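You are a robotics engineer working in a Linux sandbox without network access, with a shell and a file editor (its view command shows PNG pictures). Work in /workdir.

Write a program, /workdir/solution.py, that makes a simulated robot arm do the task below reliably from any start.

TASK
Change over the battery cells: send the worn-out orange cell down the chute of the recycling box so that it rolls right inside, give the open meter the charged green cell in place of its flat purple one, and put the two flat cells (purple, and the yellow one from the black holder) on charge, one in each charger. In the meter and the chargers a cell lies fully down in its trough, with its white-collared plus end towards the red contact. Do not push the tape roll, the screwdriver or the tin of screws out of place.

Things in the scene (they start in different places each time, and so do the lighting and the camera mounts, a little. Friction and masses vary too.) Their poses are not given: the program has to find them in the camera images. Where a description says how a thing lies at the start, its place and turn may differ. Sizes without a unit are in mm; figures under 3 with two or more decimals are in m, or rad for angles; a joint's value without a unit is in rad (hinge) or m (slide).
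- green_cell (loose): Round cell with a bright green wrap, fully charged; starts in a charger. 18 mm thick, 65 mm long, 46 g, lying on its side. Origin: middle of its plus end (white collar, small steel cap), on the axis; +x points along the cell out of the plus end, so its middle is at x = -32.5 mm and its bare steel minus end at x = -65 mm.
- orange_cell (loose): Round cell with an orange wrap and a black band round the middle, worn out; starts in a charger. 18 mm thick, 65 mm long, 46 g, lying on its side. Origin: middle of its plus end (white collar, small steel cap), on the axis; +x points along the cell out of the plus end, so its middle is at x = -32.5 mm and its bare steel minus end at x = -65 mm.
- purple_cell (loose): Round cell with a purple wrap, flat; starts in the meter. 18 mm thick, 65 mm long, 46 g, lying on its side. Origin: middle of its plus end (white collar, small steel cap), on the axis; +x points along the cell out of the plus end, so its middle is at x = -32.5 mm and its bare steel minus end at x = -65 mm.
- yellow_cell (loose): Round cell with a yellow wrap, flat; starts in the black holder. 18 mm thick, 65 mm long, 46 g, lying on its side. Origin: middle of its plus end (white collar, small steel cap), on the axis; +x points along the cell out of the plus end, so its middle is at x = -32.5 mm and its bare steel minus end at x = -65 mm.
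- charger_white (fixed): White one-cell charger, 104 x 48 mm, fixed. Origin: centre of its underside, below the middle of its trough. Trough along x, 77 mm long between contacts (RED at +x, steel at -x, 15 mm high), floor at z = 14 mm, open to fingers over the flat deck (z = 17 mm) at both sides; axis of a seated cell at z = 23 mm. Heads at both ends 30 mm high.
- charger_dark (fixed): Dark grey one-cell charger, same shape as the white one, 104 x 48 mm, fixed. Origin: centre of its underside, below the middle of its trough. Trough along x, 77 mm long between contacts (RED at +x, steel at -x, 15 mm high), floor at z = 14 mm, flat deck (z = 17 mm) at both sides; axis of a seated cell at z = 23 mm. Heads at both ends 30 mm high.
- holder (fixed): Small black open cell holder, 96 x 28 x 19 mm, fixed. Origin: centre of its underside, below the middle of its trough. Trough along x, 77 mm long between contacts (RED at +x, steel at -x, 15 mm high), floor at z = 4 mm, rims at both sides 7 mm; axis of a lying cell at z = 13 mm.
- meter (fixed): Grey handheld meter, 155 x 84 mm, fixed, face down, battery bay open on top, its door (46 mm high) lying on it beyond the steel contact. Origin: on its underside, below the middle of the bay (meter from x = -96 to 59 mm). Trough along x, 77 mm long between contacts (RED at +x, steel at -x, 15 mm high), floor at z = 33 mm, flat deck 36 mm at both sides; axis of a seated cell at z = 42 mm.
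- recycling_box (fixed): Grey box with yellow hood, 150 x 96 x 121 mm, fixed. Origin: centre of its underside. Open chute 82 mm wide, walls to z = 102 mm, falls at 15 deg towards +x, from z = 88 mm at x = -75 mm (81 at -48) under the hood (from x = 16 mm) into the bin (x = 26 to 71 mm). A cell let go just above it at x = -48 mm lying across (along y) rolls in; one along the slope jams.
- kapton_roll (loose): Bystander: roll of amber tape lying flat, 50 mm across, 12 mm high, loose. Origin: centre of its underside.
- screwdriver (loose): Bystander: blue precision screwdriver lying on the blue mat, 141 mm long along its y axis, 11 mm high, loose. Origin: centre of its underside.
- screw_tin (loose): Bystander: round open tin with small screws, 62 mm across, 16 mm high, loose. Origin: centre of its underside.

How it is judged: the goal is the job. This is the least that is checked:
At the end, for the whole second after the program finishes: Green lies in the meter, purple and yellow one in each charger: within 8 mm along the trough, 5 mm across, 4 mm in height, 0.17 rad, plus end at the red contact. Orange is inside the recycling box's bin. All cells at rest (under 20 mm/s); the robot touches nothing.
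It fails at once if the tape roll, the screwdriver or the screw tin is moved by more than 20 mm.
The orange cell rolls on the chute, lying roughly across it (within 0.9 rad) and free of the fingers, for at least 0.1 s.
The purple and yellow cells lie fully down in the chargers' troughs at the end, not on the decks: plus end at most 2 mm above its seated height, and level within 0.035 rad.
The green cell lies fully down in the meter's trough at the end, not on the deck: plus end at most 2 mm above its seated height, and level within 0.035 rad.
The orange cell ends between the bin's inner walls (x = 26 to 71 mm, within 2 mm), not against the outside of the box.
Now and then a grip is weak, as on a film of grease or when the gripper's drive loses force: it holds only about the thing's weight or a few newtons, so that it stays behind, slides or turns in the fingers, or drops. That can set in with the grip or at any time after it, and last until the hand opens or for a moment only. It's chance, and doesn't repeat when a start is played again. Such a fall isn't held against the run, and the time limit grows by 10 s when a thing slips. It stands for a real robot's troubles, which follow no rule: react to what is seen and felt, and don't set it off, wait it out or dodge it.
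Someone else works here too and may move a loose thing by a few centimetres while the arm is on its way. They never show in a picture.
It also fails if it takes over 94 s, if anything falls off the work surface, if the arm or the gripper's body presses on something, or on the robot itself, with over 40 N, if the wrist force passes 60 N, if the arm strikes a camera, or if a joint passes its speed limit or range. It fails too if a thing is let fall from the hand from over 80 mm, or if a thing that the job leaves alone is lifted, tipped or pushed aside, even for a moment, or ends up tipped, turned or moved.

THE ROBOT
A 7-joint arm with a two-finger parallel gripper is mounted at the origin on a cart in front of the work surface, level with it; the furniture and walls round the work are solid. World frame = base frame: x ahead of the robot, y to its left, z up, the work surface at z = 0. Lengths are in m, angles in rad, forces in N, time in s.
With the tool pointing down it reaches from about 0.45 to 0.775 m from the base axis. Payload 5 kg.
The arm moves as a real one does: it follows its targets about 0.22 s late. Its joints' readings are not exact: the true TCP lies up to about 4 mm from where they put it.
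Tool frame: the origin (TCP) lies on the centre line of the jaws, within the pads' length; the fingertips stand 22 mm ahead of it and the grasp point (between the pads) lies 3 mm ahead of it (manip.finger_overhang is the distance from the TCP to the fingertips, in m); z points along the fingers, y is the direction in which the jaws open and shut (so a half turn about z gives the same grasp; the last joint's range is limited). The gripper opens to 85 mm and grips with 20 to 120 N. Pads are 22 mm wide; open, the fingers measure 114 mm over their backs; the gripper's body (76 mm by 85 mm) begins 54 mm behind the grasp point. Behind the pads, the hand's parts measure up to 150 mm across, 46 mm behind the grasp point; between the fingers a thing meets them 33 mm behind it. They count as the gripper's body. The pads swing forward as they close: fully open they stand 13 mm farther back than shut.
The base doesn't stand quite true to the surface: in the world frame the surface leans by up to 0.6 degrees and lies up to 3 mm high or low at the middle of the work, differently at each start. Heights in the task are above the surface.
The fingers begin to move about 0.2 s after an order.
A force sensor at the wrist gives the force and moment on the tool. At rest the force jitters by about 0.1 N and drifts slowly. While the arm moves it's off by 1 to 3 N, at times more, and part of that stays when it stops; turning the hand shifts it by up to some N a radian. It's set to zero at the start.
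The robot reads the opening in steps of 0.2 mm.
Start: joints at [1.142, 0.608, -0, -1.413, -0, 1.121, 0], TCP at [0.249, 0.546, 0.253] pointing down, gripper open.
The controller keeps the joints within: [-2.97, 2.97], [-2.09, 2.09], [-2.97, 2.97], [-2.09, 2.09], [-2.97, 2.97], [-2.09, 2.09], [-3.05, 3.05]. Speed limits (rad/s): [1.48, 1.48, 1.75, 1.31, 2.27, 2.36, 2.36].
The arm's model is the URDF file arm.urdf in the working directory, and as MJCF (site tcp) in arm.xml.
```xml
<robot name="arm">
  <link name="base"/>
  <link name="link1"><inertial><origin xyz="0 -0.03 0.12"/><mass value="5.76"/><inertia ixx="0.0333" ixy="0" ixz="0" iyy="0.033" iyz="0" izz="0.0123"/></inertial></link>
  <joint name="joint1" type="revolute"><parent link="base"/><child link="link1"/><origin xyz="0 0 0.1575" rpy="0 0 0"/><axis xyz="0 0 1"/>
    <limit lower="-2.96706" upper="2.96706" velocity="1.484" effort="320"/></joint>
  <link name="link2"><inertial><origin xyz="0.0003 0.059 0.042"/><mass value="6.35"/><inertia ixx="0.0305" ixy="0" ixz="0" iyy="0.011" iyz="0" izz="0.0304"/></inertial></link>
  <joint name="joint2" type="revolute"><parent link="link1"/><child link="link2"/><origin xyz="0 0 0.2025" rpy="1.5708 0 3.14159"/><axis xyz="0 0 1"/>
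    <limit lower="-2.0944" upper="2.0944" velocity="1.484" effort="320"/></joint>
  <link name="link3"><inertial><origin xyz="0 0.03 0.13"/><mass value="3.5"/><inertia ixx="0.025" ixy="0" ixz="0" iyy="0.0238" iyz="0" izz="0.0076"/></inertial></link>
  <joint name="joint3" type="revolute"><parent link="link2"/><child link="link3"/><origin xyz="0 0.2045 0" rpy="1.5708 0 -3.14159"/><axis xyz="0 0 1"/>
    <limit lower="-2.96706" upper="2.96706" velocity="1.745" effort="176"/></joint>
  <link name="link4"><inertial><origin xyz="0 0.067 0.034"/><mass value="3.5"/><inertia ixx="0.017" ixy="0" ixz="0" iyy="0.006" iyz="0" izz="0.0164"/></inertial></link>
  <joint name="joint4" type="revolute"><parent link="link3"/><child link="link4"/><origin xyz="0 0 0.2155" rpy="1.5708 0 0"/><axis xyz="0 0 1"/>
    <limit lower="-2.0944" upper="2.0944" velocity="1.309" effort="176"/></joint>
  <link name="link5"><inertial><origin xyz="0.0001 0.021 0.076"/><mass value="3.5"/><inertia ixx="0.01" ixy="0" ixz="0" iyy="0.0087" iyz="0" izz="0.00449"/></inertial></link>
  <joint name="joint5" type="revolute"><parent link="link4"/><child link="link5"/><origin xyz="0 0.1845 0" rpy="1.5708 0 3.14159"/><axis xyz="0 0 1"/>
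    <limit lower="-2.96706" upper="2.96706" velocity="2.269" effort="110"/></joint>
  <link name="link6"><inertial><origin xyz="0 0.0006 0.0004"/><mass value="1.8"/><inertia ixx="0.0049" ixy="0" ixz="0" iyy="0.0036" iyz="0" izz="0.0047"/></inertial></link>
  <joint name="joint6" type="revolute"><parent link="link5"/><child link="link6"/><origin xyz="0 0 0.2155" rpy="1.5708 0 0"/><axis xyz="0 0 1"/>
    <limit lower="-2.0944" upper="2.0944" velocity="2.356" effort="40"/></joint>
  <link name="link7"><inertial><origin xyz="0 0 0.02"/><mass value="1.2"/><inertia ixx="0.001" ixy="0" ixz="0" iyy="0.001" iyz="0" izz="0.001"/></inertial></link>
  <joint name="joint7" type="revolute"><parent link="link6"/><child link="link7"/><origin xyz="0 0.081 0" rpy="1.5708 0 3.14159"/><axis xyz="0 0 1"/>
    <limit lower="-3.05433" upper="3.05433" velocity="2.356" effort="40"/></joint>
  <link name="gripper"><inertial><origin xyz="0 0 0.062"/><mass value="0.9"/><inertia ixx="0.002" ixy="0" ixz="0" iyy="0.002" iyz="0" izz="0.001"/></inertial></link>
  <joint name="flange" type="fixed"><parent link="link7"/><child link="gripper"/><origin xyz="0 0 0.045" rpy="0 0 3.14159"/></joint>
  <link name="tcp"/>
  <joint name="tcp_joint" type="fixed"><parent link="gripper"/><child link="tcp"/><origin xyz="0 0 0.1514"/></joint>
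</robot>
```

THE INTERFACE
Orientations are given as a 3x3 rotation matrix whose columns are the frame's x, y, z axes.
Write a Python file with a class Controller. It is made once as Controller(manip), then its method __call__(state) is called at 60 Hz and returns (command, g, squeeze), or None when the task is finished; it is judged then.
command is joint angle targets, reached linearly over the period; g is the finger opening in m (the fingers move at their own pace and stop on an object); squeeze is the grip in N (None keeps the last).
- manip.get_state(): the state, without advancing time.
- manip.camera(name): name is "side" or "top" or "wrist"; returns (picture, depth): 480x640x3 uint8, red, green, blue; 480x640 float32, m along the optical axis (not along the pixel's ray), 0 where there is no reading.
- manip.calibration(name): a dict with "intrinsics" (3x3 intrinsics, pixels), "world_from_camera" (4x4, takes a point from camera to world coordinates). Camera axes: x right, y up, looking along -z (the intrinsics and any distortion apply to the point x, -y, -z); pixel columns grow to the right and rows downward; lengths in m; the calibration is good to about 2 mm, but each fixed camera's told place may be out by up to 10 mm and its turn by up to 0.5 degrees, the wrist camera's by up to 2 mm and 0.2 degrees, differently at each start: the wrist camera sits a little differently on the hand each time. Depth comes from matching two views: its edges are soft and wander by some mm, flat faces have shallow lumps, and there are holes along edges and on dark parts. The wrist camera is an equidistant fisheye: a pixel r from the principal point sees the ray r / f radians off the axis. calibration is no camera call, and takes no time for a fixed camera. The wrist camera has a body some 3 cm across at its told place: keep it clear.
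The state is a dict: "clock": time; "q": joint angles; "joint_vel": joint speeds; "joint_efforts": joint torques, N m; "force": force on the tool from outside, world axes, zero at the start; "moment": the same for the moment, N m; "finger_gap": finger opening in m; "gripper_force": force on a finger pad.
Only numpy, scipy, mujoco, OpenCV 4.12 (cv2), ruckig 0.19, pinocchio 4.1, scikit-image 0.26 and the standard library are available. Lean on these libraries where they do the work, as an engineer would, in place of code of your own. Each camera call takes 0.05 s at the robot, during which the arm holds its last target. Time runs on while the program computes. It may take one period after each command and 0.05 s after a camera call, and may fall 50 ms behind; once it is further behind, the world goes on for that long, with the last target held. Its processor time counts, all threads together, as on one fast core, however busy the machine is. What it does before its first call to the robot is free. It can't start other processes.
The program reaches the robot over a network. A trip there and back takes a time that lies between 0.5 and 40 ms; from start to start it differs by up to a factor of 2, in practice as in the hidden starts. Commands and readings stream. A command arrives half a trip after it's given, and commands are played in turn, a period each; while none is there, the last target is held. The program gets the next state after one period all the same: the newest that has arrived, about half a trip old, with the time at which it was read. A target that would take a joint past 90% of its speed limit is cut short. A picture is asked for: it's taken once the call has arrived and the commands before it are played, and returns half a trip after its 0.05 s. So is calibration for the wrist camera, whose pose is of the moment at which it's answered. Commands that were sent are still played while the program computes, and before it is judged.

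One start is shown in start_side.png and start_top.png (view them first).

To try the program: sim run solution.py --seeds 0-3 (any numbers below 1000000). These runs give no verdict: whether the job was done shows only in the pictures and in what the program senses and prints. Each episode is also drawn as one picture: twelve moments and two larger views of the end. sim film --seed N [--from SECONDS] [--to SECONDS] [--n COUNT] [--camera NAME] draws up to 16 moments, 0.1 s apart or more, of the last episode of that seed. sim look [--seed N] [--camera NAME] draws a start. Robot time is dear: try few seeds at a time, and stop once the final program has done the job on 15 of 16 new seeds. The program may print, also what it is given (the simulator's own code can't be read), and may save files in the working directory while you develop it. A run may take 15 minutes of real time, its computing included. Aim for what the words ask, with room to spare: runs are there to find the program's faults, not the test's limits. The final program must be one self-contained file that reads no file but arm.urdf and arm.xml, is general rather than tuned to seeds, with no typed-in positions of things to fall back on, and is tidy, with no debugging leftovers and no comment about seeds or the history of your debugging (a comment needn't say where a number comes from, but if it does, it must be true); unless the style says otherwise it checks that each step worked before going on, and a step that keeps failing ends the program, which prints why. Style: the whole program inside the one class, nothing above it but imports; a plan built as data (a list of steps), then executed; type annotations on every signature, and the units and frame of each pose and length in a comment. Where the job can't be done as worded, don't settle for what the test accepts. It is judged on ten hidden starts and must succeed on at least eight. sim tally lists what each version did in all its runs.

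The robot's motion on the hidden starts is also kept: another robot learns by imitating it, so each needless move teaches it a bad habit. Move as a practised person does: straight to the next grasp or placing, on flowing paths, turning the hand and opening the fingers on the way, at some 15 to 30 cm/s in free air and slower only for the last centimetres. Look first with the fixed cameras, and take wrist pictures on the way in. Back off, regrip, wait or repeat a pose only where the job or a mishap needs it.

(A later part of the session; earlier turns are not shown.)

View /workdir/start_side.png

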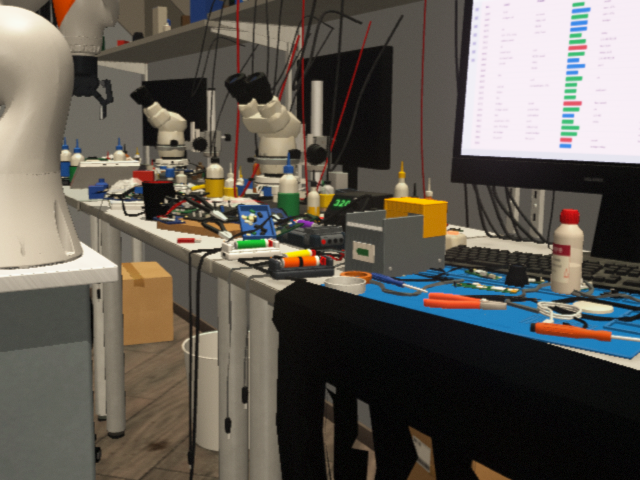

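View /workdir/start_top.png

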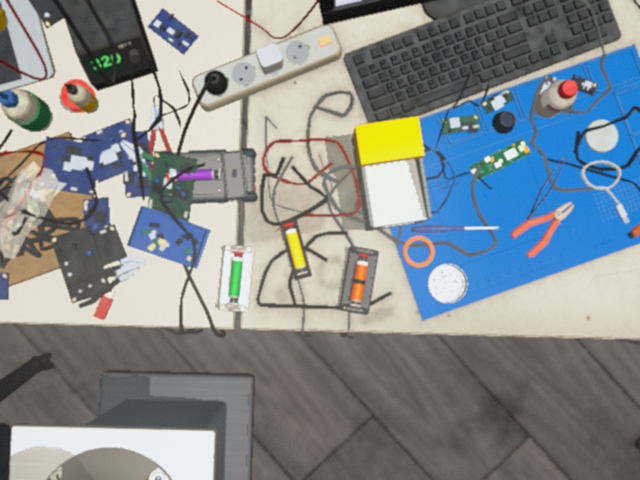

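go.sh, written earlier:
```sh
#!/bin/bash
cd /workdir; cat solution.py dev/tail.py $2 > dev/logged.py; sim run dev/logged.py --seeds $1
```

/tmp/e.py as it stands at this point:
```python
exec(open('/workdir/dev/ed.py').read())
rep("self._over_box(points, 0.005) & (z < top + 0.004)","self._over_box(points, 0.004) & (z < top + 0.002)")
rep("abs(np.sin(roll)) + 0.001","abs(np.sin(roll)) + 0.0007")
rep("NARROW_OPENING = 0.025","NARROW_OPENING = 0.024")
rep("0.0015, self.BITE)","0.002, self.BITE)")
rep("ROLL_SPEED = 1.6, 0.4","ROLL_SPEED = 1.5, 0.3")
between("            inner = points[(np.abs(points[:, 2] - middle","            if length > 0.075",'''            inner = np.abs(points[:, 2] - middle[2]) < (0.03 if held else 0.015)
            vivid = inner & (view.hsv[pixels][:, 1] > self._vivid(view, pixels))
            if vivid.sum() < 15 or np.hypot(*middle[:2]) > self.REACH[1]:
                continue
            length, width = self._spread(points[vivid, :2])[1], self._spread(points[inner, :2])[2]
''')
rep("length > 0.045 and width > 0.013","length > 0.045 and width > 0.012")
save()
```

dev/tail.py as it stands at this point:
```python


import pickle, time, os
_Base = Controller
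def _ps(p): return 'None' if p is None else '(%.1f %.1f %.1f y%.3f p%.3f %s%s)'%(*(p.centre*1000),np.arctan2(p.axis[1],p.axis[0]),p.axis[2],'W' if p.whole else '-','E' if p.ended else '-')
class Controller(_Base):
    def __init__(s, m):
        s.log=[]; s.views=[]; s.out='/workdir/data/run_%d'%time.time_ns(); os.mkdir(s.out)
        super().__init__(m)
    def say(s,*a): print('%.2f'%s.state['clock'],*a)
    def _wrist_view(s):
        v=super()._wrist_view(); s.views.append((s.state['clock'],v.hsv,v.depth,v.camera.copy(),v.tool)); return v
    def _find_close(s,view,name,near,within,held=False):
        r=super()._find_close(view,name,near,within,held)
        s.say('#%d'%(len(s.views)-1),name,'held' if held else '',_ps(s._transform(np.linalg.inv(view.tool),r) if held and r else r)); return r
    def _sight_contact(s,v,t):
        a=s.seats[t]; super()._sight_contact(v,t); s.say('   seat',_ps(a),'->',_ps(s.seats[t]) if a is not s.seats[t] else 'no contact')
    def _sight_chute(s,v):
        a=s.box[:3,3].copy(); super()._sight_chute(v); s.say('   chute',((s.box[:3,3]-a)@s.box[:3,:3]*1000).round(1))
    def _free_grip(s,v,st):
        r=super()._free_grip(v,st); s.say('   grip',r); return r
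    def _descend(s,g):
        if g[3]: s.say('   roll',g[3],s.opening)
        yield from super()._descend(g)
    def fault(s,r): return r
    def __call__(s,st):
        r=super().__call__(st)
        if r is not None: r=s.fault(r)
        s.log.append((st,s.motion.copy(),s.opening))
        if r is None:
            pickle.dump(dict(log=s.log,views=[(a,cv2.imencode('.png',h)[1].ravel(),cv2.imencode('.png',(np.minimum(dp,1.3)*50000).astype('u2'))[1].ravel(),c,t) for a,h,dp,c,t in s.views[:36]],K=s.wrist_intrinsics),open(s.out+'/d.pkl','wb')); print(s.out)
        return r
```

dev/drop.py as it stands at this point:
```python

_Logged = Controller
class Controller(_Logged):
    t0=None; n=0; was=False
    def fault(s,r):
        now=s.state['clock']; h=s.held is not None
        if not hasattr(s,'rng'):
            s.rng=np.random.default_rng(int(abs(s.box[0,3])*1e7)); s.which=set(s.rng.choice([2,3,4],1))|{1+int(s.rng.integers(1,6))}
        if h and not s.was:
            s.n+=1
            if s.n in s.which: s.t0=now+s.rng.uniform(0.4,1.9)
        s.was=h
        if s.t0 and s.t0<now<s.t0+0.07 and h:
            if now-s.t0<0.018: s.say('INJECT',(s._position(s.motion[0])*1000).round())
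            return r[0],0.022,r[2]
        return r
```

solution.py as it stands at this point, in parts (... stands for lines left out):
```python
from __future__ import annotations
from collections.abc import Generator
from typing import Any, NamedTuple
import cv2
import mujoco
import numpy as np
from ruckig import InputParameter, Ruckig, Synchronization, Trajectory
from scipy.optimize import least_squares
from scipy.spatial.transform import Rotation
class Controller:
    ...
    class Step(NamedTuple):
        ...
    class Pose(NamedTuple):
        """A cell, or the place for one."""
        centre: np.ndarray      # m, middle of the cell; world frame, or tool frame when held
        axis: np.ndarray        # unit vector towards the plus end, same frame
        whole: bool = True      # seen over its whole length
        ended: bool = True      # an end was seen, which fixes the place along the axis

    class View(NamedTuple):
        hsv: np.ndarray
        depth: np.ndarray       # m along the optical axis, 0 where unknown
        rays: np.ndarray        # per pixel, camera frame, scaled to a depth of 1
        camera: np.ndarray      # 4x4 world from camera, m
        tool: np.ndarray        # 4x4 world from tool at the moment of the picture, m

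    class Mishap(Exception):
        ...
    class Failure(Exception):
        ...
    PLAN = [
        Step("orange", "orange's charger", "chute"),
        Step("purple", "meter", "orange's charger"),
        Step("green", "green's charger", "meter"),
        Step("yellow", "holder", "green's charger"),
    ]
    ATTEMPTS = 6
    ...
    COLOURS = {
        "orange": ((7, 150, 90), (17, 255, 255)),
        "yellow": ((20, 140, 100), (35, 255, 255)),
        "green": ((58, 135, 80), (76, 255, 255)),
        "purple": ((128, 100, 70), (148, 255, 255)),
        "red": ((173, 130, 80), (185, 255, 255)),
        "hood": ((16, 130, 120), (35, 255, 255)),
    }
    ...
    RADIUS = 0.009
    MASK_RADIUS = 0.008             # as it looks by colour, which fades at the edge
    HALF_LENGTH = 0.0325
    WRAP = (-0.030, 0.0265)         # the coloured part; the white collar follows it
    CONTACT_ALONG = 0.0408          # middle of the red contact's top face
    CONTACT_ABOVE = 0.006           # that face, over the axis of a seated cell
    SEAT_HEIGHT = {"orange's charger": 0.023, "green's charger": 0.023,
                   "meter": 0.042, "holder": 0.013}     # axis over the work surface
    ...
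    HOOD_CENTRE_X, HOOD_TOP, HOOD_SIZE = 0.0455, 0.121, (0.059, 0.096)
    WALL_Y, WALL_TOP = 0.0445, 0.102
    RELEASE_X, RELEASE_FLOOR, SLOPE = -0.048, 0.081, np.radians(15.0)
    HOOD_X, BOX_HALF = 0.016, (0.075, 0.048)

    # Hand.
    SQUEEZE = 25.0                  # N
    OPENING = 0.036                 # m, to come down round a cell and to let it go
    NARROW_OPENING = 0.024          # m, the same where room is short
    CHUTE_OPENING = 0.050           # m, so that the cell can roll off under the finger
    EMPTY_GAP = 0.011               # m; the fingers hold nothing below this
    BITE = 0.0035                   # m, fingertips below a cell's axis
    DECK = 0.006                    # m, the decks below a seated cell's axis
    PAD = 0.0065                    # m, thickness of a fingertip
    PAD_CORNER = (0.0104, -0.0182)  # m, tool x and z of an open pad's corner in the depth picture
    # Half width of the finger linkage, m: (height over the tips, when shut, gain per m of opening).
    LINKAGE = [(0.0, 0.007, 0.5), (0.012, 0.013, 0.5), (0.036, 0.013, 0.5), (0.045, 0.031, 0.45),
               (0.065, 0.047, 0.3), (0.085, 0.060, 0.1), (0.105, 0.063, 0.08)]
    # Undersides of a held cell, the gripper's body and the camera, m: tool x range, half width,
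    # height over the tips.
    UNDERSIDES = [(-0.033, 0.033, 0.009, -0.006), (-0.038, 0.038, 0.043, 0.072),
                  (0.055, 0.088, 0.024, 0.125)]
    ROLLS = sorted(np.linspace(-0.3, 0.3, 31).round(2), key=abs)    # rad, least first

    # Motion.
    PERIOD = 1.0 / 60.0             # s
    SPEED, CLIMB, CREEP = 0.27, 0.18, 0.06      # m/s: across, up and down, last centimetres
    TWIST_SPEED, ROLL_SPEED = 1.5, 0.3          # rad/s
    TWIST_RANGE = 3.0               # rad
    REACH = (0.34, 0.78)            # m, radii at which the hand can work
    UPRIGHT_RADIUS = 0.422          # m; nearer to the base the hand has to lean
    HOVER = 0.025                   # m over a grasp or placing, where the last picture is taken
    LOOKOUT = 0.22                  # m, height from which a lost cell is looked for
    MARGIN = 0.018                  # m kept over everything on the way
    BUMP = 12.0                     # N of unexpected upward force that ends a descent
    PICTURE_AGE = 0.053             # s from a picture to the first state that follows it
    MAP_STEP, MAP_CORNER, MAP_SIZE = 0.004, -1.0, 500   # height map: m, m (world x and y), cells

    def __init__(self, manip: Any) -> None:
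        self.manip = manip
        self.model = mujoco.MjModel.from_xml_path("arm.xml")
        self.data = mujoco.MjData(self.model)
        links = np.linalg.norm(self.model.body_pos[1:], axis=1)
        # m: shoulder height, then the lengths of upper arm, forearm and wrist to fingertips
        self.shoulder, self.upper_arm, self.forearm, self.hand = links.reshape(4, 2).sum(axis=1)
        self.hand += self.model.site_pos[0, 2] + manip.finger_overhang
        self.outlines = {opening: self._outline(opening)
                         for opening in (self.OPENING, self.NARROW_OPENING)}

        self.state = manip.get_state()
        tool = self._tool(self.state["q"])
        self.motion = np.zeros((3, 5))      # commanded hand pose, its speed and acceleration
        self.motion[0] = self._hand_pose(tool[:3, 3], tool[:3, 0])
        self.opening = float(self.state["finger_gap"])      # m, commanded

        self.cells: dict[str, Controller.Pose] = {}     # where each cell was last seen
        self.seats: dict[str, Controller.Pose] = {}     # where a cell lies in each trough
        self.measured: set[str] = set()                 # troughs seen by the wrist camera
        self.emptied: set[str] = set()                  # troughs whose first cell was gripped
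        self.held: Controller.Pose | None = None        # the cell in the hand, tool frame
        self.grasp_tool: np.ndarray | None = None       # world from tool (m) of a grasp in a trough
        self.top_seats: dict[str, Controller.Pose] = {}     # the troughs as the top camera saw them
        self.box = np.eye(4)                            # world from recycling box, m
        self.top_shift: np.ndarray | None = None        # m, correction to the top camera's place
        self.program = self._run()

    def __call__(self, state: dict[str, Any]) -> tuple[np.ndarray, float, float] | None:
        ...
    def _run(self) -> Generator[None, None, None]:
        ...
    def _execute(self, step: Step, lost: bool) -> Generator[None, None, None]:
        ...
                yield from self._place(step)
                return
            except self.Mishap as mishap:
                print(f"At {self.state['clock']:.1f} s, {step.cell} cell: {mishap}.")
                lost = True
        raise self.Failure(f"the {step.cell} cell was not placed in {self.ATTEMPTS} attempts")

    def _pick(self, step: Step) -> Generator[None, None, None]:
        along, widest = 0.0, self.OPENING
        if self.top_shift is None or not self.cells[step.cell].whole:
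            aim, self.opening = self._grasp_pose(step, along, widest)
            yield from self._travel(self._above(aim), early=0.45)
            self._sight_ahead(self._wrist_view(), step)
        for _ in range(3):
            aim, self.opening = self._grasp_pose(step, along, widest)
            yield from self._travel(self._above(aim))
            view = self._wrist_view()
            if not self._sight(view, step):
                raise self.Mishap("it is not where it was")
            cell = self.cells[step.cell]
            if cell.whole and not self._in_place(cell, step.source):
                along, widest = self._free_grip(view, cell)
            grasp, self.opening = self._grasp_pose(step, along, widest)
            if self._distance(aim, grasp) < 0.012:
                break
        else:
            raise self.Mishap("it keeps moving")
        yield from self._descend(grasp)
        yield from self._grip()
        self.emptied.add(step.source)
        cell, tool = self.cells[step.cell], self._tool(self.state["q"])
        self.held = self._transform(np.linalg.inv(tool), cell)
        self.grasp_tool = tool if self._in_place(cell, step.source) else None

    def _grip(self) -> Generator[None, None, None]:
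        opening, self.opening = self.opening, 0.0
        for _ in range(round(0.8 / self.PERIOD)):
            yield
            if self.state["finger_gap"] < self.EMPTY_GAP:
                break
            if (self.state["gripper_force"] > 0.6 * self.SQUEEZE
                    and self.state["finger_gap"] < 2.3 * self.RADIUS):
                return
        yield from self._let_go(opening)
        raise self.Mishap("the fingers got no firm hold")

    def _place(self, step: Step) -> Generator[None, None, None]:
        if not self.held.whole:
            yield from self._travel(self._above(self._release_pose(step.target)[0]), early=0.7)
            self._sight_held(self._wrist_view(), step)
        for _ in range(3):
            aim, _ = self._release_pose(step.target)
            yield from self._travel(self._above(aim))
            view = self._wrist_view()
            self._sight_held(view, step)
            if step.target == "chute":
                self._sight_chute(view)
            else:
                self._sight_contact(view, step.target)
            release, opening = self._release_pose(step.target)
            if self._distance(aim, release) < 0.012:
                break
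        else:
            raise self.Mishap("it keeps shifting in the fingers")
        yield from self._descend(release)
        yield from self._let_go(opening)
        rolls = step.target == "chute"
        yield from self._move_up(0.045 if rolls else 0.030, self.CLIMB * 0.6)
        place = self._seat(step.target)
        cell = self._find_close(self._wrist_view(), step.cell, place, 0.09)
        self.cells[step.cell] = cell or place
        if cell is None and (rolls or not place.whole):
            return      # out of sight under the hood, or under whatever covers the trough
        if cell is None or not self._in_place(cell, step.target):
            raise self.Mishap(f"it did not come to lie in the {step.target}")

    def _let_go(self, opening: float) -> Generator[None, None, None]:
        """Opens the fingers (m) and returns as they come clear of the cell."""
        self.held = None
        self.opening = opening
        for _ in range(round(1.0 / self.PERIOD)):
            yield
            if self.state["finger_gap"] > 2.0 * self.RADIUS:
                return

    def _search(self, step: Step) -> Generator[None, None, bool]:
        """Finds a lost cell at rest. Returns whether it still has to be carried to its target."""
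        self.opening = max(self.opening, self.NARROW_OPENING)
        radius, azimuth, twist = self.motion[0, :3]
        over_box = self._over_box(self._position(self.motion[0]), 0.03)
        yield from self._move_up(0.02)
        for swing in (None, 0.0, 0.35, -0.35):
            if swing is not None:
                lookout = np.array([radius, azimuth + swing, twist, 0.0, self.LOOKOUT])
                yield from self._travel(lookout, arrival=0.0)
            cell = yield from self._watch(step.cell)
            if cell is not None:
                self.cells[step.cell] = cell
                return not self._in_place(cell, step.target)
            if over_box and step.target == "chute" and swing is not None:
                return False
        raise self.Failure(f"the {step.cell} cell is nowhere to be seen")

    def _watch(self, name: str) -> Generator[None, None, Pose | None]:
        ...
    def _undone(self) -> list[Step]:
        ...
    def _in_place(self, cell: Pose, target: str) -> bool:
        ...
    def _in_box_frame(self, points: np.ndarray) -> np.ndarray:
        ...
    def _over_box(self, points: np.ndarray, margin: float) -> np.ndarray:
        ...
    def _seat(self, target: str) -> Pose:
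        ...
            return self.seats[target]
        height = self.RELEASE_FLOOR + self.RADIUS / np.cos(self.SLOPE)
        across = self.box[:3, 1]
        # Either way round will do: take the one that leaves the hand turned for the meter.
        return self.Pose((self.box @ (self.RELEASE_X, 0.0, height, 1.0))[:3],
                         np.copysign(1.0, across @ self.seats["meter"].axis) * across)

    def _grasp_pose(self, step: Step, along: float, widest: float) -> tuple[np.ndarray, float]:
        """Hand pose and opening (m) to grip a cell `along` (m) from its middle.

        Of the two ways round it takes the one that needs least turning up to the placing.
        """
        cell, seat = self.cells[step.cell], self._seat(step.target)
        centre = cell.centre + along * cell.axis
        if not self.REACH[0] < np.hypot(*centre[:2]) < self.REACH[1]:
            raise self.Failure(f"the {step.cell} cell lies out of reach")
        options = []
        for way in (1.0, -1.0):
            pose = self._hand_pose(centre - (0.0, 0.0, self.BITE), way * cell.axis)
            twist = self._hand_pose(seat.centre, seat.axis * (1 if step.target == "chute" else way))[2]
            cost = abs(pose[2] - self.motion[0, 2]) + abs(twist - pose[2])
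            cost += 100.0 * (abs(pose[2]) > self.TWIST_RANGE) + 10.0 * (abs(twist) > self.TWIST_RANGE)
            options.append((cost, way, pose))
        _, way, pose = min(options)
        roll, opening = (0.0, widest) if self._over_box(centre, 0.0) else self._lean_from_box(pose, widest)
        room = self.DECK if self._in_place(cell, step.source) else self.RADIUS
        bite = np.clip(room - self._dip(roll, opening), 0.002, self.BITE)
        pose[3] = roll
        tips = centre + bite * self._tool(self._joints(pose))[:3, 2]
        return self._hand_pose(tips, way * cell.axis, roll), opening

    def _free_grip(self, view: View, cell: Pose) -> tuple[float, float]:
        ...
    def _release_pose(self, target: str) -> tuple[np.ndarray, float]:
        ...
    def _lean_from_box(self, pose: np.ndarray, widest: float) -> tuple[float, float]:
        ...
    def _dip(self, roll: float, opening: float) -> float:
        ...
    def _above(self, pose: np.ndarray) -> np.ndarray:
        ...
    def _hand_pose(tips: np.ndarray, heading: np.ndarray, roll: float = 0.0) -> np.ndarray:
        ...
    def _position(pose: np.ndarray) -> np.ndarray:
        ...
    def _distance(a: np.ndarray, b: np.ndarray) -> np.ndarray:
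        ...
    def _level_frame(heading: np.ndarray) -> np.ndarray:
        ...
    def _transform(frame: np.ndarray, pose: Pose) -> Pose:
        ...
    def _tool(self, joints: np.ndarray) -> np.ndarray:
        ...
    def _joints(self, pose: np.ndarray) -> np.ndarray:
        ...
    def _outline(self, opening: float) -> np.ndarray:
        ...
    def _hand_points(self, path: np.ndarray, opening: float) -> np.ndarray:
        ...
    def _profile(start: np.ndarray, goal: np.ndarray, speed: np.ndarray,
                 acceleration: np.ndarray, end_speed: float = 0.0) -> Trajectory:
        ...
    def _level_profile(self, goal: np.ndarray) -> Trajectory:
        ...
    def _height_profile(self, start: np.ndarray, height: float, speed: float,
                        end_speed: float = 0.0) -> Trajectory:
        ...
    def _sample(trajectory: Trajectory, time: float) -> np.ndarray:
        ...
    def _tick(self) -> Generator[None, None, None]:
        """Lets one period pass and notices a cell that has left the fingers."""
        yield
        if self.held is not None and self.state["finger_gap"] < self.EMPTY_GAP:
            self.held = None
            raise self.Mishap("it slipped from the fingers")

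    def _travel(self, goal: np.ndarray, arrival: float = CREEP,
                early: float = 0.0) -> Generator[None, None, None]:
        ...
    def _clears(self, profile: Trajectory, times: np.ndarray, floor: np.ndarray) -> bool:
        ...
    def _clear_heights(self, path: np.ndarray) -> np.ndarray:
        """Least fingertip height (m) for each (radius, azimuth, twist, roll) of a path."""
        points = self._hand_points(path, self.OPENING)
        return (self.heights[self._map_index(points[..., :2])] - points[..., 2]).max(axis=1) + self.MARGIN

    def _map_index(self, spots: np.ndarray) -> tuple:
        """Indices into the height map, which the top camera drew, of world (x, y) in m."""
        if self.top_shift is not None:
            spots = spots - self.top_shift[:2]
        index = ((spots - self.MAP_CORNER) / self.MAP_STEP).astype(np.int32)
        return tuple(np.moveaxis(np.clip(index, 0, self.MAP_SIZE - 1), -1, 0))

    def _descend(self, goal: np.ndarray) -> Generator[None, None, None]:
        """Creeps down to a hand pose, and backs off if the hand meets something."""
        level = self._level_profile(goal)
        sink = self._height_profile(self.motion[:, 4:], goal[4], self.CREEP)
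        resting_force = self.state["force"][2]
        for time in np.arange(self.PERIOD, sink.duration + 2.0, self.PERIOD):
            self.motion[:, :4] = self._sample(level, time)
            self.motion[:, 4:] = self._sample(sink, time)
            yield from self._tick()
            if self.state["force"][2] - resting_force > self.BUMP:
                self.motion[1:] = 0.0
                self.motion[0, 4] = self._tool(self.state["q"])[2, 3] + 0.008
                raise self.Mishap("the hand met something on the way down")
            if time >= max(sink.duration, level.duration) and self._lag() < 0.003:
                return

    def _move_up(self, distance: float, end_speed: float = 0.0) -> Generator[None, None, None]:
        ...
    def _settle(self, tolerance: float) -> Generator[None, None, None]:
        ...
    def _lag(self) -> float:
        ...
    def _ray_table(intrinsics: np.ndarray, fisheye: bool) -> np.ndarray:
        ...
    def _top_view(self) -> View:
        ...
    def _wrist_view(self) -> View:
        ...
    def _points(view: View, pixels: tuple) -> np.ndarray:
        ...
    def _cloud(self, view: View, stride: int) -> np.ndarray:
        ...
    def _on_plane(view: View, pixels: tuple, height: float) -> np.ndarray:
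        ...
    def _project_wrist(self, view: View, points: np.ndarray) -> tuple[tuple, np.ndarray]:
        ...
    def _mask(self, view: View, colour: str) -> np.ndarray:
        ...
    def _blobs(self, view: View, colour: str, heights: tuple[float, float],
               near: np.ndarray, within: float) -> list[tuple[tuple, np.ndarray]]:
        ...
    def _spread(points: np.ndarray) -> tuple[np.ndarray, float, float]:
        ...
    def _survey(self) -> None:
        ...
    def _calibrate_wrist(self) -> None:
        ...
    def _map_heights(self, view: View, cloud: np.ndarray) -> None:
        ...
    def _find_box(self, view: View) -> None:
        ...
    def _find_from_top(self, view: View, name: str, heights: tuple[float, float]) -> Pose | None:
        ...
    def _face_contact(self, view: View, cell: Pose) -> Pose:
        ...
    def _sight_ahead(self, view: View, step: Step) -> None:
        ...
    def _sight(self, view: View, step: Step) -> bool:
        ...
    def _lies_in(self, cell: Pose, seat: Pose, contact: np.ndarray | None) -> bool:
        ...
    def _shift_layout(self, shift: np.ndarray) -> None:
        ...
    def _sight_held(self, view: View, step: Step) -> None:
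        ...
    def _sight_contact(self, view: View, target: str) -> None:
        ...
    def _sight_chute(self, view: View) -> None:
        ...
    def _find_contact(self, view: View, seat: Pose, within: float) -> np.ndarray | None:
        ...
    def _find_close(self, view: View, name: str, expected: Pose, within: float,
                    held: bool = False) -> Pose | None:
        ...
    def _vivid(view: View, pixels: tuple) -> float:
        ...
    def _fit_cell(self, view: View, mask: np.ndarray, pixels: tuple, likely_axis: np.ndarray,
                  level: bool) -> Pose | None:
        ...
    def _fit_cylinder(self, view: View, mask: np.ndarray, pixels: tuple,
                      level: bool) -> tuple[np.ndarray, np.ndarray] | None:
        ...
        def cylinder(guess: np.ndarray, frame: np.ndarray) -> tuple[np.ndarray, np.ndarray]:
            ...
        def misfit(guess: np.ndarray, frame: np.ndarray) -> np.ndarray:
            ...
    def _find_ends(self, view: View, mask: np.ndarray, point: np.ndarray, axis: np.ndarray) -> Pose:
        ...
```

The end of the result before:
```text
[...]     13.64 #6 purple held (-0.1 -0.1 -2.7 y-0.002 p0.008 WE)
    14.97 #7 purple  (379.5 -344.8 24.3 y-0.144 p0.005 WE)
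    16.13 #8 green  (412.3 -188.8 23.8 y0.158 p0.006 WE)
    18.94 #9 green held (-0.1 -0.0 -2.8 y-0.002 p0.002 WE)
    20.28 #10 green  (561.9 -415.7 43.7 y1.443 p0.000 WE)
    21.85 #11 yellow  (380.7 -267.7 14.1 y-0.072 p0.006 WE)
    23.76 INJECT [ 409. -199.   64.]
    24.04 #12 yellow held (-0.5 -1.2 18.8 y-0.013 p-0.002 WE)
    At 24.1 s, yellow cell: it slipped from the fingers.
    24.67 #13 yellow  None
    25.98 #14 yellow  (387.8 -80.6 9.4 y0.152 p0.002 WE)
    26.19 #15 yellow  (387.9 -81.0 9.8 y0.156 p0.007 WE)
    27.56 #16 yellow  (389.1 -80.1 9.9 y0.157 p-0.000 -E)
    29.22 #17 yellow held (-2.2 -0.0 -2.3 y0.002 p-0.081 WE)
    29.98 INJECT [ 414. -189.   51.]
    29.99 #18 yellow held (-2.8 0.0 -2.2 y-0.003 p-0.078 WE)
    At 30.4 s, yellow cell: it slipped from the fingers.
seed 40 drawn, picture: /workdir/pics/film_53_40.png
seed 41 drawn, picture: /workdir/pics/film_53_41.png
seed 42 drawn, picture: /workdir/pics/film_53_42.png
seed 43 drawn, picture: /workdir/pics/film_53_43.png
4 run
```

```bash
cd /workdir; cat > /tmp/e.py <<'E'
exec(open('/workdir/dev/ed.py').read())
rep('''    class View(NamedTuple):''','''    class Grip(NamedTuple):
        along: float = 0.0      # m from the cell's middle towards its plus end
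        aside: float = 0.0      # m, level and to the left of that direction
        endwise: bool = False   # fingers on the cell's two ends, not on its sides
        tight: bool = False     # open no wider than necessary
        wary: bool = False      # something may be under the fingers

    class View(NamedTuple):''')
between("    OPENING = 0.036","    BITE =",'''    OPENINGS = {False: (0.036, 0.024), True: (0.076, 0.071)}    # m, by `endwise`: easy, tight
    CHUTE_OPENING = 0.050           # m, so that the cell can roll off under the finger
    SWING_BACK = 0.005              # m, how far the tips stand back when a cell's length apart
''')
rep("(0.065, 0.047, 0.3), (0.085, 0.060, 0.1)","(0.065, 0.046, 0.33), (0.085, 0.059, 0.13)")
rep("    SPEED, CLIMB, CREEP = 0.27, 0.18, 0.06      # m/s: across, up and down, last centimetres\n","    SPEED, CLIMB = 0.27, 0.18                   # m/s: across, up and down\n    CREEP, FEEL = 0.05, 0.015                   # m/s: the last centimetres, and where it may touch\n")
rep("BUMP = 12.0 ","BUMP = 8.0  ")
rep('''        self.outlines = {opening: self._outline(opening)
                         for opening in (self.OPENING, self.NARROW_OPENING)}
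''','''        self.outlines = {opening: self._outline(opening)
                         for openings in self.OPENINGS.values() for opening in openings}
''')
rep('''        self.held: Controller.Pose''','''        self.grip = self.Grip()
        self.held: Controller.Pose''')
between("    def _pick(","        self.emptied.add",'''    def _pick(self, step: Step) -> Generator[None, None, None]:
        self.grip = self.Grip()
        if self.top_shift is None or not self.cells[step.cell].whole:
            aim, self.opening = self._grasp_pose(step)
            yield from self._travel(self._above(aim), early=0.45)
            self._sight_ahead(self._wrist_view(), step)
        for _ in range(4):
            aim, self.opening = self._grasp_pose(step)
            yield from self._travel(self._above(aim))
            view = self._wrist_view()
            if not self._sight(view, step):
                raise self.Mishap("it is not where it was")
            cell = self.cells[step.cell]
            if cell.whole and self.grip == self.Grip() and not self._in_place(cell, step.source):
                self.grip = self._free_grip(view, cell)
            grasp, self.opening = self._grasp_pose(step)
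            if self._distance(aim, grasp) < 0.012:
                break
        else:
            raise self.Mishap("it keeps moving")
        yield from self._descend(grasp, self.FEEL if self.grip.wary else self.CREEP)
        yield from self._close()
''')
between("    def _grip(","    def _place(",'''    def _close(self) -> Generator[None, None, None]:
        opening, self.opening = self.opening, 0.0
        for _ in range(round(0.8 / self.PERIOD)):
            yield
            if self._empty():
                break
            if self.state["gripper_force"] > 0.6 * self.SQUEEZE and self._slack() < 0.003:
                return
        yield from self._let_go(opening)
        raise self.Mishap("the fingers got no firm hold")

    def _slack(self) -> float:
        """By how much (m) the finger gap is wider than the cell; about -0.0015 in a firm grip."""
        return self.state["finger_gap"] - 2.0 * (self.HALF_LENGTH if self.grip.endwise else self.RADIUS)

    def _empty(self) -> bool:
        return self._slack() < -0.0035

''')
rep("yield from self._descend(release)","yield from self._descend(release, self.CREEP)")
rep('''if self.state["finger_gap"] > 2.0 * self.RADIUS:''','''if self._slack() > 0.0:''')
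rep("        self.opening = max(self.opening, self.NARROW_OPENING)\n","")
between("    def _grasp_pose(","    def _dip(",'''    def _grasp_pose(self, step: Step) -> tuple[np.ndarray, float]:
        """Hand pose and opening (m) for the chosen grip.

        Of the two ways round it takes the one that needs least turning up to the placing.
        """
        cell, seat, grip = self.cells[step.cell], self._seat(step.target), self.grip
        frame, seat_frame = self._level_frame(cell.axis), self._level_frame(seat.axis)
        centre = cell.centre + grip.along * cell.axis + grip.aside * frame[:, 1]
        if not self.REACH[0] < np.hypot(*centre[:2]) < self.REACH[1]:
            raise self.Failure(f"the {step.cell} cell lies out of reach")
        options = []
        for way in (1.0, -1.0):
            heading = way * frame[:, int(grip.endwise)]
            placing = (1.0 if step.target == "chute" else way) * seat_frame[:, int(grip.endwise)]
            twist, later = self._hand_pose(centre, heading)[2], self._hand_pose(seat.centre, placing)[2]
            cost = abs(twist - self.motion[0, 2]) + abs(later - twist)
            cost += 100.0 * (abs(twist) > self.TWIST_RANGE) + 10.0 * (abs(later) > self.TWIST_RANGE)
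            options.append((cost, way, heading))
        heading = min(options)[2]
        roll, opening = self._lean_from_box(centre, heading, grip.tight)
        room = self.DECK if self._in_place(cell, step.source) else self.RADIUS
        bite = np.clip(room - self._dip(roll, opening), 0.002, self.BITE) + grip.endwise * self.SWING_BACK
        fingers = self._tool(self._joints(self._hand_pose(centre, heading, roll)))[:3, 2]
        return self._hand_pose(centre + bite * fingers, heading, roll), opening

    def _free_grip(self, view: View, cell: Pose) -> Grip:
        """The grip on a stray cell that leaves the fingers most room."""
        x, y, z = ((self._cloud(view, 2) - cell.centre) @ self._level_frame(cell.axis)).T
        z = z - x * cell.axis[2] + self.BITE       # m over where the fingertips will be
        beside = (np.abs(y) > self.RADIUS + 0.0035) | (np.abs(x) > self.HALF_LENGTH + 0.0045)
        near = beside & (np.hypot(x, y) < 0.055) & (z < 0.03)
        x, y, z = x[near], y[near], z[near]
        grips = [self.Grip(along=along, tight=tight) for tight in (False, True)
                 for along in (0.0, 0.008, -0.008, 0.016, -0.016, 0.022, -0.022)]
        grips += [self.Grip(aside=aside, endwise=True) for aside in (0.0, 0.005, -0.005)]
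        options = []
        for grip in grips:
            width, gap = (y - grip.aside, x) if grip.endwise else (x - grip.along, y)
            reach = self.OPENINGS[grip.endwise][grip.tight] / 2.0 + self.PAD
            under = (np.abs(width) < 0.0125) & (np.abs(gap) < reach + 0.002)
            intrusion = np.sort(np.append(z[under], np.full(15, -0.001)))[-15]      # bar outliers
            cost = (intrusion + 0.03 * abs(grip.along + grip.aside)
                    + 0.0002 * grip.tight + 0.0015 * grip.endwise)
            options.append((cost, grip._replace(wary=bool(intrusion > -0.001))))
        return min(options)[1]

    def _release_pose(self, target: str) -> tuple[np.ndarray, float]:
        """Hand pose that puts the held cell's lowest point just over its place, and opening (m)."""
        seat, held, endwise = self._seat(target), self.held, self.grip.endwise
        # With the hand pointing down, tool y is to the right of tool x.
        way = 1.0 if target == "chute" else np.copysign(1.0, held.axis[int(endwise)])
        heading = way * self._level_frame(seat.axis)[:, int(endwise)]
        roll, opening = self._lean_from_box(seat.centre - held.centre[0] * heading, heading, False)
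        turn = self._tool(self._joints(self._hand_pose(seat.centre, heading, roll)))[:3, :3]
        tilt = abs((turn @ held.axis)[2])
        sag = self.HALF_LENGTH * tilt + self.RADIUS * (np.sqrt(1.0 - tilt ** 2) - 1.0)
        drop = 0.004 if target == "chute" else 0.001
        tips = seat.centre + (0.0, 0.0, sag + drop) - turn @ held.centre
        if endwise:     # the fingers have to stay over the contacts and heads, or the chute's walls
            top = self.box[2, 3] + self.WALL_TOP if target == "chute" else seat.centre[2] + 0.007
            lowest = top + self._dip(roll, opening) + 0.001 - self.SWING_BACK
        else:
            lowest = seat.centre[2] + max(drop - self.BITE, self._dip(roll, opening) - self.DECK)
        tips[2] = max(tips[2], lowest)
        if target == "chute":
            opening = max(opening, self.CHUTE_OPENING)
        return self._hand_pose(tips, heading, roll), opening

    def _lean_from_box(self, centre: np.ndarray, heading: np.ndarray, tight: bool) -> tuple[float, float]:
        """Least roll (rad), and the opening (m), that keep the wide upper hand off the box.

        A round cell is gripped just as well by a hand that is rolled about its axis.
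        """
        openings = self.OPENINGS[self.grip.endwise]
        if self._over_box(centre, 0.0):
            return 0.0, openings[tight]
        for opening, rolls in ((openings[tight], [0.0]), (openings[1], self.ROLLS)):
            path = np.array([self._hand_pose(centre, heading, roll)[:4] for roll in rolls])
            points = self._hand_points(path, opening) + (0.0, 0.0, centre[2] - self.BITE)
            x, _, z = np.moveaxis(self._in_box_frame(points), -1, 0)
            top = np.where(x > self.HOOD_X - 0.004, self.HOOD_TOP, self.WALL_TOP)
            clear = ~(self._over_box(points, 0.004) & (z < top + 0.002)).any(axis=1)
            if clear.any():
                return rolls[np.argmax(clear)], opening
        raise self.Failure("the cell or its trough is too close to the box for the hand")

''')
rep('''        if self.held is not None and self.state["finger_gap"] < self.EMPTY_GAP:
            self.held = None
            raise self.Mishap("it slipped from the fingers")
''','''        if self.held is not None and self._empty():
            self.held = None
            self.opening = self.OPENINGS[self.grip.endwise][1]
            self._recoil()
            raise self.Mishap("it slipped from the fingers")

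    def _recoil(self) -> None:
        """Stops a descent short; the arm would otherwise run on after its command."""
        height = self._tool(self.state["q"])[2, 3]
        if self.motion[0, 4] < height:
            self.motion[:, 4] = (height + 0.02, 0.0, 0.0)
''')
rep('''                self.motion[1:] = 0.0
                self.motion[0, 4] = self._tool(self.state["q"])[2, 3] + 0.008
''','''                self._recoil()
''')
rep('''    def _descend(self, goal: np.ndarray) -> Generator[None, None, None]:
        """Creeps down to a hand pose, and''','''    def _descend(self, goal: np.ndarray, speed: float) -> Generator[None, None, None]:
        """Sinks to a hand pose at a speed (m/s), and''')
rep("goal[4], self.CREEP)\n        resting","goal[4], speed)\n        resting")
rep("self._hand_points(path, self.OPENING)","self._hand_points(path, self.OPENINGS[self.grip.endwise][0])")
save()
t=open('/workdir/dev/tail.py').read()
t=t.replace("def _descend(s,g)","def _descend(s,g,v)").replace("super()._descend(g)","super()._descend(g,v)")
t=t.replace("    def fault(","""    def _recoil(s):
        s.say('recoil',' '.join('%.1f/%.0f/z%.1f'%(a['finger_gap']*1e3,a['gripper_force'],s._tool(a['q'])[2,3]*1e3) for a,_,_ in s.log[-14::2])); super()._recoil(); s.after=12
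    after=0
    def fault(""").replace("        s.log.append(","        if s.after:\n            s.after-=1\n            if s.after==0: s.say('after',' '.join('z%.1f/%.0f'%(s._tool(a['q'])[2,3]*1e3,a['force'][2]) for a,_,_ in s.log[-12:]))\n        s.log.append(")
open('/workdir/dev/tail.py','w').write(t)
E
python /tmp/e.py; dev/go.sh 40,41,43,44 dev/drop.py | cut -c1-190 | grep -v -e '  seat' -e '  chute'
```

```text
seed 40: ran (39.24 s, 0.67 s of it while the program computed)
  peaks (forces smoothed over 0.04 s; joint_speed as a share of its limit): {'wrist_N': 23.92, 'joint_speed': 0.63}
  printed:
    4.08 #1 orange  (404.8 -278.0 22.0 y-0.070 p-0.000 -E)
    4.08 #1 purple  (557.8 -441.6 39.1 y1.503 p-0.002 WE)
    4.92 #2 orange  (406.5 -275.4 23.5 y-0.076 p-0.011 WE)
    7.69 #3 orange held (-0.1 -0.2 -2.7 y-0.001 p0.009 WE)
    9.22 #4 orange  None
    10.65 #5 purple  (559.4 -440.8 41.4 y1.514 p-0.006 WE)
    13.68 #6 purple held (-0.3 -0.1 -2.9 y-0.003 p0.004 WE)
    15.09 #7 purple  (407.0 -275.3 22.8 y-0.069 p-0.009 WE)
    16.05 #8 green  (405.0 -373.9 23.4 y-0.208 p-0.007 WE)
    17.68 INJECT [ 416. -380.   78.]
    18.02 recoil 16.8/26/z61.5 16.8/26/z65.4 16.8/26/z68.9 17.2/15/z71.9 21.0/0/z74.3 21.5/0/z76.2 17.2/0/z77.8
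    At 18.0 s, green cell: it slipped from the fingers.
    18.21 after z78.4/1 z79.0/0 z79.4/0 z79.9/-0 z80.2/-0 z80.5/-0 z80.8/-0 z81.1/-1 z81.3/-1 z81.6/-1 z81.8/-0 z82.0/0
    18.61 #9 green  (420.4 -366.5 30.3 y0.205 p0.228 WE)
    18.82 #10 green  (411.5 -353.5 25.8 y0.729 p-0.051 WE)
    19.03 #11 green  (403.7 -328.1 17.3 y0.661 p-0.261 WE)
    19.24 #12 green  (398.0 -314.5 9.1 y0.111 p-0.008 WE)
    19.45 #13 green  (398.4 -314.5 9.2 y0.105 p-0.008 WE)
    20.52 #14 green  (398.2 -313.3 8.6 y0.106 p-0.009 WE)
    20.52    grip Grip(along=-0.022, aside=0.0, endwise=False, tight=True, wary=False)
    21.46 #15 green  (398.5 -313.7 9.3 y0.114 p-0.012 WE)
    22.08 recoil 24.1/0/z24.8 24.1/0/z23.2 24.1/0/z21.6 24.1/0/z20.0 24.1/0/z18.3 24.1/0/z16.7 24.1/0/z15.0
    At 22.1 s, green cell: the hand met something on the way down.
    22.27 after z14.2/1 z13.5/11 z12.8/16 z12.2/22 z11.6/7 z11.2/3 z11.2/1 z11.7/-5 z12.7/-5 z14.1/-2 z15.6/-0 z17.3/-1
    22.55 #16 green  (398.3 -313.7 8.9 y0.113 p-0.012 WE)
    22.76 #17 green  (398.3 -313.8 9.2 y0.111 p-0.011 WE)
    23.38 #18 green  (398.8 -313.8 9.3 y0.110 p-0.005 WE)
    23.38    grip Grip(along=-0.022, aside=0.0, endwise=False, tight=True, wary=True)
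    24.30 #19 green  (398.3 -313.7 9.4 y0.110 p-0.010 WE)
    25.86 recoil 24.1/0/z17.1 24.1/0/z16.6 24.1/0/z16.1 24.1/0/z15.6 24.1/0/z15.1 24.1/0/z14.6 24.1/1/z14.1
    At 25.9 s, green cell: the hand met something on the way down.
    26.04 after z13.9/6 z13.7/9 z13.5/13 z13.3/12 z13.1/14 z13.0/13 z13.3/9 z14.1/4 z15.2/-2 z16.5/-1 z18.0/-1 z19.5/-0
    26.32 #20 green  (398.3 -313.7 9.4 y0.109 p-0.007 WE)
    26.54 #21 green  (398.2 -313.8 9.1 y0.114 p-0.014 WE)
    27.15 #22 green  (398.8 -313.8 8.6 y0.113 p-0.010 WE)
    27.15    grip Grip(along=-0.022, aside=0.0, endwise=False, tight=True, wary=True)
    28.08 #23 green  (398.4 -313.7 9.3 y0.115 p-0.011 WE)
    29.66 recoil 24.1/0/z17.1 24.1/0/z16.6 24.1/0/z16.1 24.1/0/z15.6 24.1/0/z15.1 24.1/0/z14.6 24.1/1/z14.1
    At 29.7 s, green cell: the hand met something on the way down.
    29.84 after z13.9/6 z13.7/9 z13.5/9 z13.2/10 z13.0/12 z13.0/11 z13.3/8 z14.0/3 z15.1/-2 z16.5/-1 z17.9/-0 z19.4/0
    30.12 #24 green  (398.2 -313.7 8.9 y0.112 p-0.010 WE)
    30.33 #25 green  (398.3 -313.8 9.2 y0.110 p-0.008 WE)
    30.95 #26 green  (398.5 -313.8 9.3 y0.110 p-0.009 WE)
    30.95    grip Grip(along=-0.022, aside=0.0, endwise=False, tight=True, wary=True)
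    31.88 #27 green  (398.1 -313.7 9.3 y0.109 p-0.009 WE)
    33.47 recoil 24.1/0/z17.1 24.1/0/z16.6 24.1/0/z16.1 24.1/0/z15.6 24.1/0/z15.1 24.1/0/z14.6 24.1/1/z14.2
    At 33.5 s, green cell: the hand met something on the way down.
    33.65 after z13.9/6 z13.7/9 z13.5/12 z13.3/11 z13.1/13 z13.0/12 z13.3/9 z14.1/3 z15.2/-2 z16.5/-1 z18.0/-0 z19.5/0
    33.93 #28 green  (398.1 -313.7 9.3 y0.112 p-0.019 WE)
    34.15 #29 green  (397.9 -313.8 9.1 y0.112 p-0.005 WE)
    34.76 #30 green  (398.5 -313.8 9.3 y0.109 p-0.009 WE)
    34.76    grip Grip(along=-0.022, aside=0.0, endwise=False, tight=True, wary=True)
    35.68 #31 green  (398.5 -313.7 9.3 y0.108 p-0.009 WE)
    37.27 recoil 24.1/0/z17.2 24.1/0/z16.7 24.1/0/z16.2 24.1/0/z15.7 24.1/0/z15.2 24.1/0/z14.7 24.1/1/z14.2
    At 37.3 s, green cell: the hand met something on the way down.
    Stopped: the green cell was not placed in 6 attempts.
    /workdir/data/run_1799217710313117732
seed 41: ran (27.52 s, 0.31 s of it while the program computed)
  peaks (forces smoothed over 0.04 s; joint_speed as a share of its limit): {'wrist_N': 9.35, 'joint_speed': 0.63}
  printed:
    4.43 #1 orange  (382.0 -388.2 23.2 y0.032 p-0.000 -E)
    4.43 #1 purple  (554.2 -427.6 42.0 y1.742 p-0.024 WE)
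    4.98 #2 orange  (383.5 -386.3 24.2 y0.054 p-0.005 WE)
    7.61 #3 orange held (0.1 -0.1 -2.9 y-0.006 p0.001 WE)
    9.12 #4 orange  None
    10.40 #5 purple  (555.5 -426.8 43.6 y1.750 p-0.017 WE)
    13.29 #6 purple held (-0.3 -0.1 -2.9 y0.003 p0.009 WE)
    14.70 #7 purple  (383.0 -386.3 23.8 y0.057 p-0.001 WE)
    15.68 #8 green  (389.1 -267.0 23.1 y0.172 p-0.006 WE)
    18.63 #9 green held (0.7 -0.0 -3.1 y0.006 p0.002 WE)
    19.02 recoil 16.8/26/z71.4 16.8/26/z70.1 16.8/26/z68.8 16.8/26/z67.4 16.8/26/z66.0 19.1/0/z64.6 19.1/0/z63.0
    At 19.0 s, green cell: it slipped from the fingers.
    19.20 after z62.3/0 z61.5/0 z60.7/0 z59.9/0 z59.2/-0 z58.6/-4 z58.5/-6 z59.1/-4 z60.2/-3 z61.7/-2 z63.4/-1 z65.1/-0
    19.48 #10 green  (554.9 -423.5 42.9 y1.749 p-0.007 WE)
    19.69 #11 green  (554.9 -423.4 43.1 y1.749 p-0.019 WE)
    21.55 #12 yellow  (411.6 -184.3 11.7 y0.262 p-0.012 WE)
    23.87 #13 yellow held (0.2 0.0 -3.8 y0.005 p0.006 WE)
    25.29 #14 yellow  (388.9 -266.8 22.8 y0.174 p-0.011 WE)
    All four cells are in place.
    /workdir/data/run_1799217710313123635
seed 43: ran (39.91 s, 0.38 s of it while the program computed)
  peaks (forces smoothed over 0.04 s; joint_speed as a share of its limit): {'wrist_N': 9.68, 'joint_speed': 0.68}
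  printed:
    4.32 #1 orange  (378.0 -347.1 23.8 y-0.144 p0.003 WE)
    4.83 #2 orange  (379.2 -345.0 24.4 y-0.150 p0.005 WE)
    7.71 #3 orange held (-0.4 0.0 -2.7 y-0.002 p0.000 WE)
    9.20 #4 orange  None
    11.00 #5 purple  (562.1 -415.7 43.7 y1.449 p0.001 WE)
    13.84 #6 purple held (0.3 -0.1 -2.7 y0.001 p0.002 WE)
    15.25 #7 purple  (379.3 -344.8 24.3 y-0.146 p0.004 WE)
    16.42 #8 green  (412.3 -188.9 23.8 y0.154 p-0.001 WE)
    19.32 #9 green held (0.1 -0.0 -2.9 y-0.002 p-0.003 WE)
    20.72 #10 green  (561.8 -416.3 43.7 y1.436 p-0.001 WE)
    22.28 #11 yellow  (380.4 -267.7 14.1 y-0.071 p0.001 WE)
    24.26 INJECT [ 409. -199.   64.]
    24.56 #12 yellow held (-0.1 -1.7 30.9 y-0.011 p-0.009 WE)
    24.63 recoil 16.8/26/z63.2 16.8/26/z63.4 16.8/26/z63.4 16.8/26/z63.1 17.2/15/z62.5 21.0/0/z61.5 21.5/0/z60.2
    At 24.6 s, yellow cell: it slipped from the fingers.
    24.82 after z59.4/0 z55.5/-0 z54.6/-0 z53.8/0 z53.1/0 z52.5/-3 z52.4/-4 z52.8/-4 z53.8/-3 z55.2/-2 z56.8/-1 z58.5/-1
    25.10 #13 yellow  None
    26.25 #14 yellow  (387.2 -81.0 9.5 y0.143 p0.022 WE)
    26.46 #15 yellow  (387.2 -81.2 9.7 y0.154 p0.011 WE)
    27.84 #16 yellow  (388.6 -80.2 9.8 y0.153 p-0.000 -E)
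    29.57 #17 yellow held (-2.4 -0.0 -2.3 y0.001 p-0.082 WE)
    30.32 INJECT [ 414. -189.   51.]
    30.36 #18 yellow held (-2.5 0.0 -2.4 y-0.000 p-0.081 WE)
    30.73 recoil 16.8/26/z58.0 16.8/26/z56.2 19.1/0/z54.5 21.7/0/z52.8 21.9/0/z51.2 21.5/0/z49.6 17.2/0/z48.0
    At 30.7 s, yellow cell: it slipped from the fingers.
    30.91 after z47.1/-0 z46.3/-0 z45.5/-0 z44.7/0 z43.9/-0 z43.2/-3 z43.0/-5 z43.3/-5 z44.2/-3 z45.5/-2 z47.1/-1 z48.8/-1
    31.19 #19 yellow  (420.1 -248.0 9.9 y-0.088 p-0.007 WE)
    31.40 #20 yellow  (420.5 -247.9 10.1 y-0.082 p0.004 WE)
    32.14 #21 yellow  (420.5 -248.5 9.2 y-0.091 p0.008 WE)
    32.14    grip Grip(along=0.022, aside=0.0, endwise=False, tight=True, wary=True)
    32.98 #22 yellow  (420.8 -247.5 9.8 y-0.091 p0.007 WE)
    36.18 #23 yellow held (-22.6 -0.0 -2.6 y-0.000 p-0.004 WE)
    37.59 #24 yellow  (411.0 -189.1 24.0 y0.164 p0.004 WE)
    All four cells are in place.
    /workdir/data/run_1799217710492686319
seed 44: ran (27.66 s, 0.23 s of it while the program computed)
  peaks (forces smoothed over 0.04 s; joint_speed as a share of its limit): {'wrist_N': 13.67, 'joint_speed': 0.76}
  printed:
    4.28 #1 orange  (409.1 -373.5 21.6 y-0.068 p-0.000 -E)
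    4.28 #1 purple  (561.1 -414.0 40.3 y1.404 p-0.004 WE)
    4.88 #2 orange  (409.1 -372.3 20.0 y-0.072 p-0.001 WE)
    7.92 #3 orange held (0.4 0.1 -3.3 y-0.004 p-0.002 WE)
    9.43 #4 orange  None
    11.31 #5 purple  (562.4 -415.4 39.2 y1.406 p-0.014 WE)
    14.10 #6 purple held (0.3 -0.0 -3.9 y0.003 p0.012 WE)
    15.50 #7 purple  (408.0 -371.9 20.0 y-0.076 p-0.002 WE)
    16.43 #8 green  (378.8 -282.2 19.5 y0.241 p0.000 WE)
    19.23 #9 green held (-0.0 0.1 -3.0 y0.003 p0.001 WE)
    19.59 recoil 16.8/26/z68.2 16.8/26/z66.6 16.8/26/z65.0 16.8/26/z63.4 16.8/26/z61.8 20.3/0/z60.2 17.9/0/z58.7
    At 19.6 s, green cell: it slipped from the fingers.
    19.77 after z57.8/-0 z57.0/-0 z56.2/0 z55.4/-0 z54.7/-2 z54.3/-5 z54.5/-5 z55.3/-4 z56.6/-2 z58.2/-1 z60.0/-1 z61.7/0
    20.06 #10 green  (563.1 -409.4 39.5 y1.410 p-0.014 WE)
    20.27 #11 green  (563.3 -408.7 39.9 y1.406 p-0.013 WE)
    21.90 #12 yellow  (389.1 -192.1 8.1 y-0.062 p0.005 WE)
    21.90    roll 0.04 0.024
    24.16 #13 yellow held (0.2 0.0 -3.6 y0.004 p-0.003 WE)
    25.54 #14 yellow  (379.7 -282.3 19.9 y0.242 p-0.001 WE)
    All four cells are in place.
    /workdir/data/run_1799217711086564155
seed 40 drawn, picture: /workdir/pics/film_57_40.png
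seed 41 drawn, picture: /workdir/pics/film_57_41.png
seed 43 drawn, picture: /workdir/pics/film_57_43.png
seed 44 drawn, picture: /workdir/pics/film_57_44.png
4 run
```

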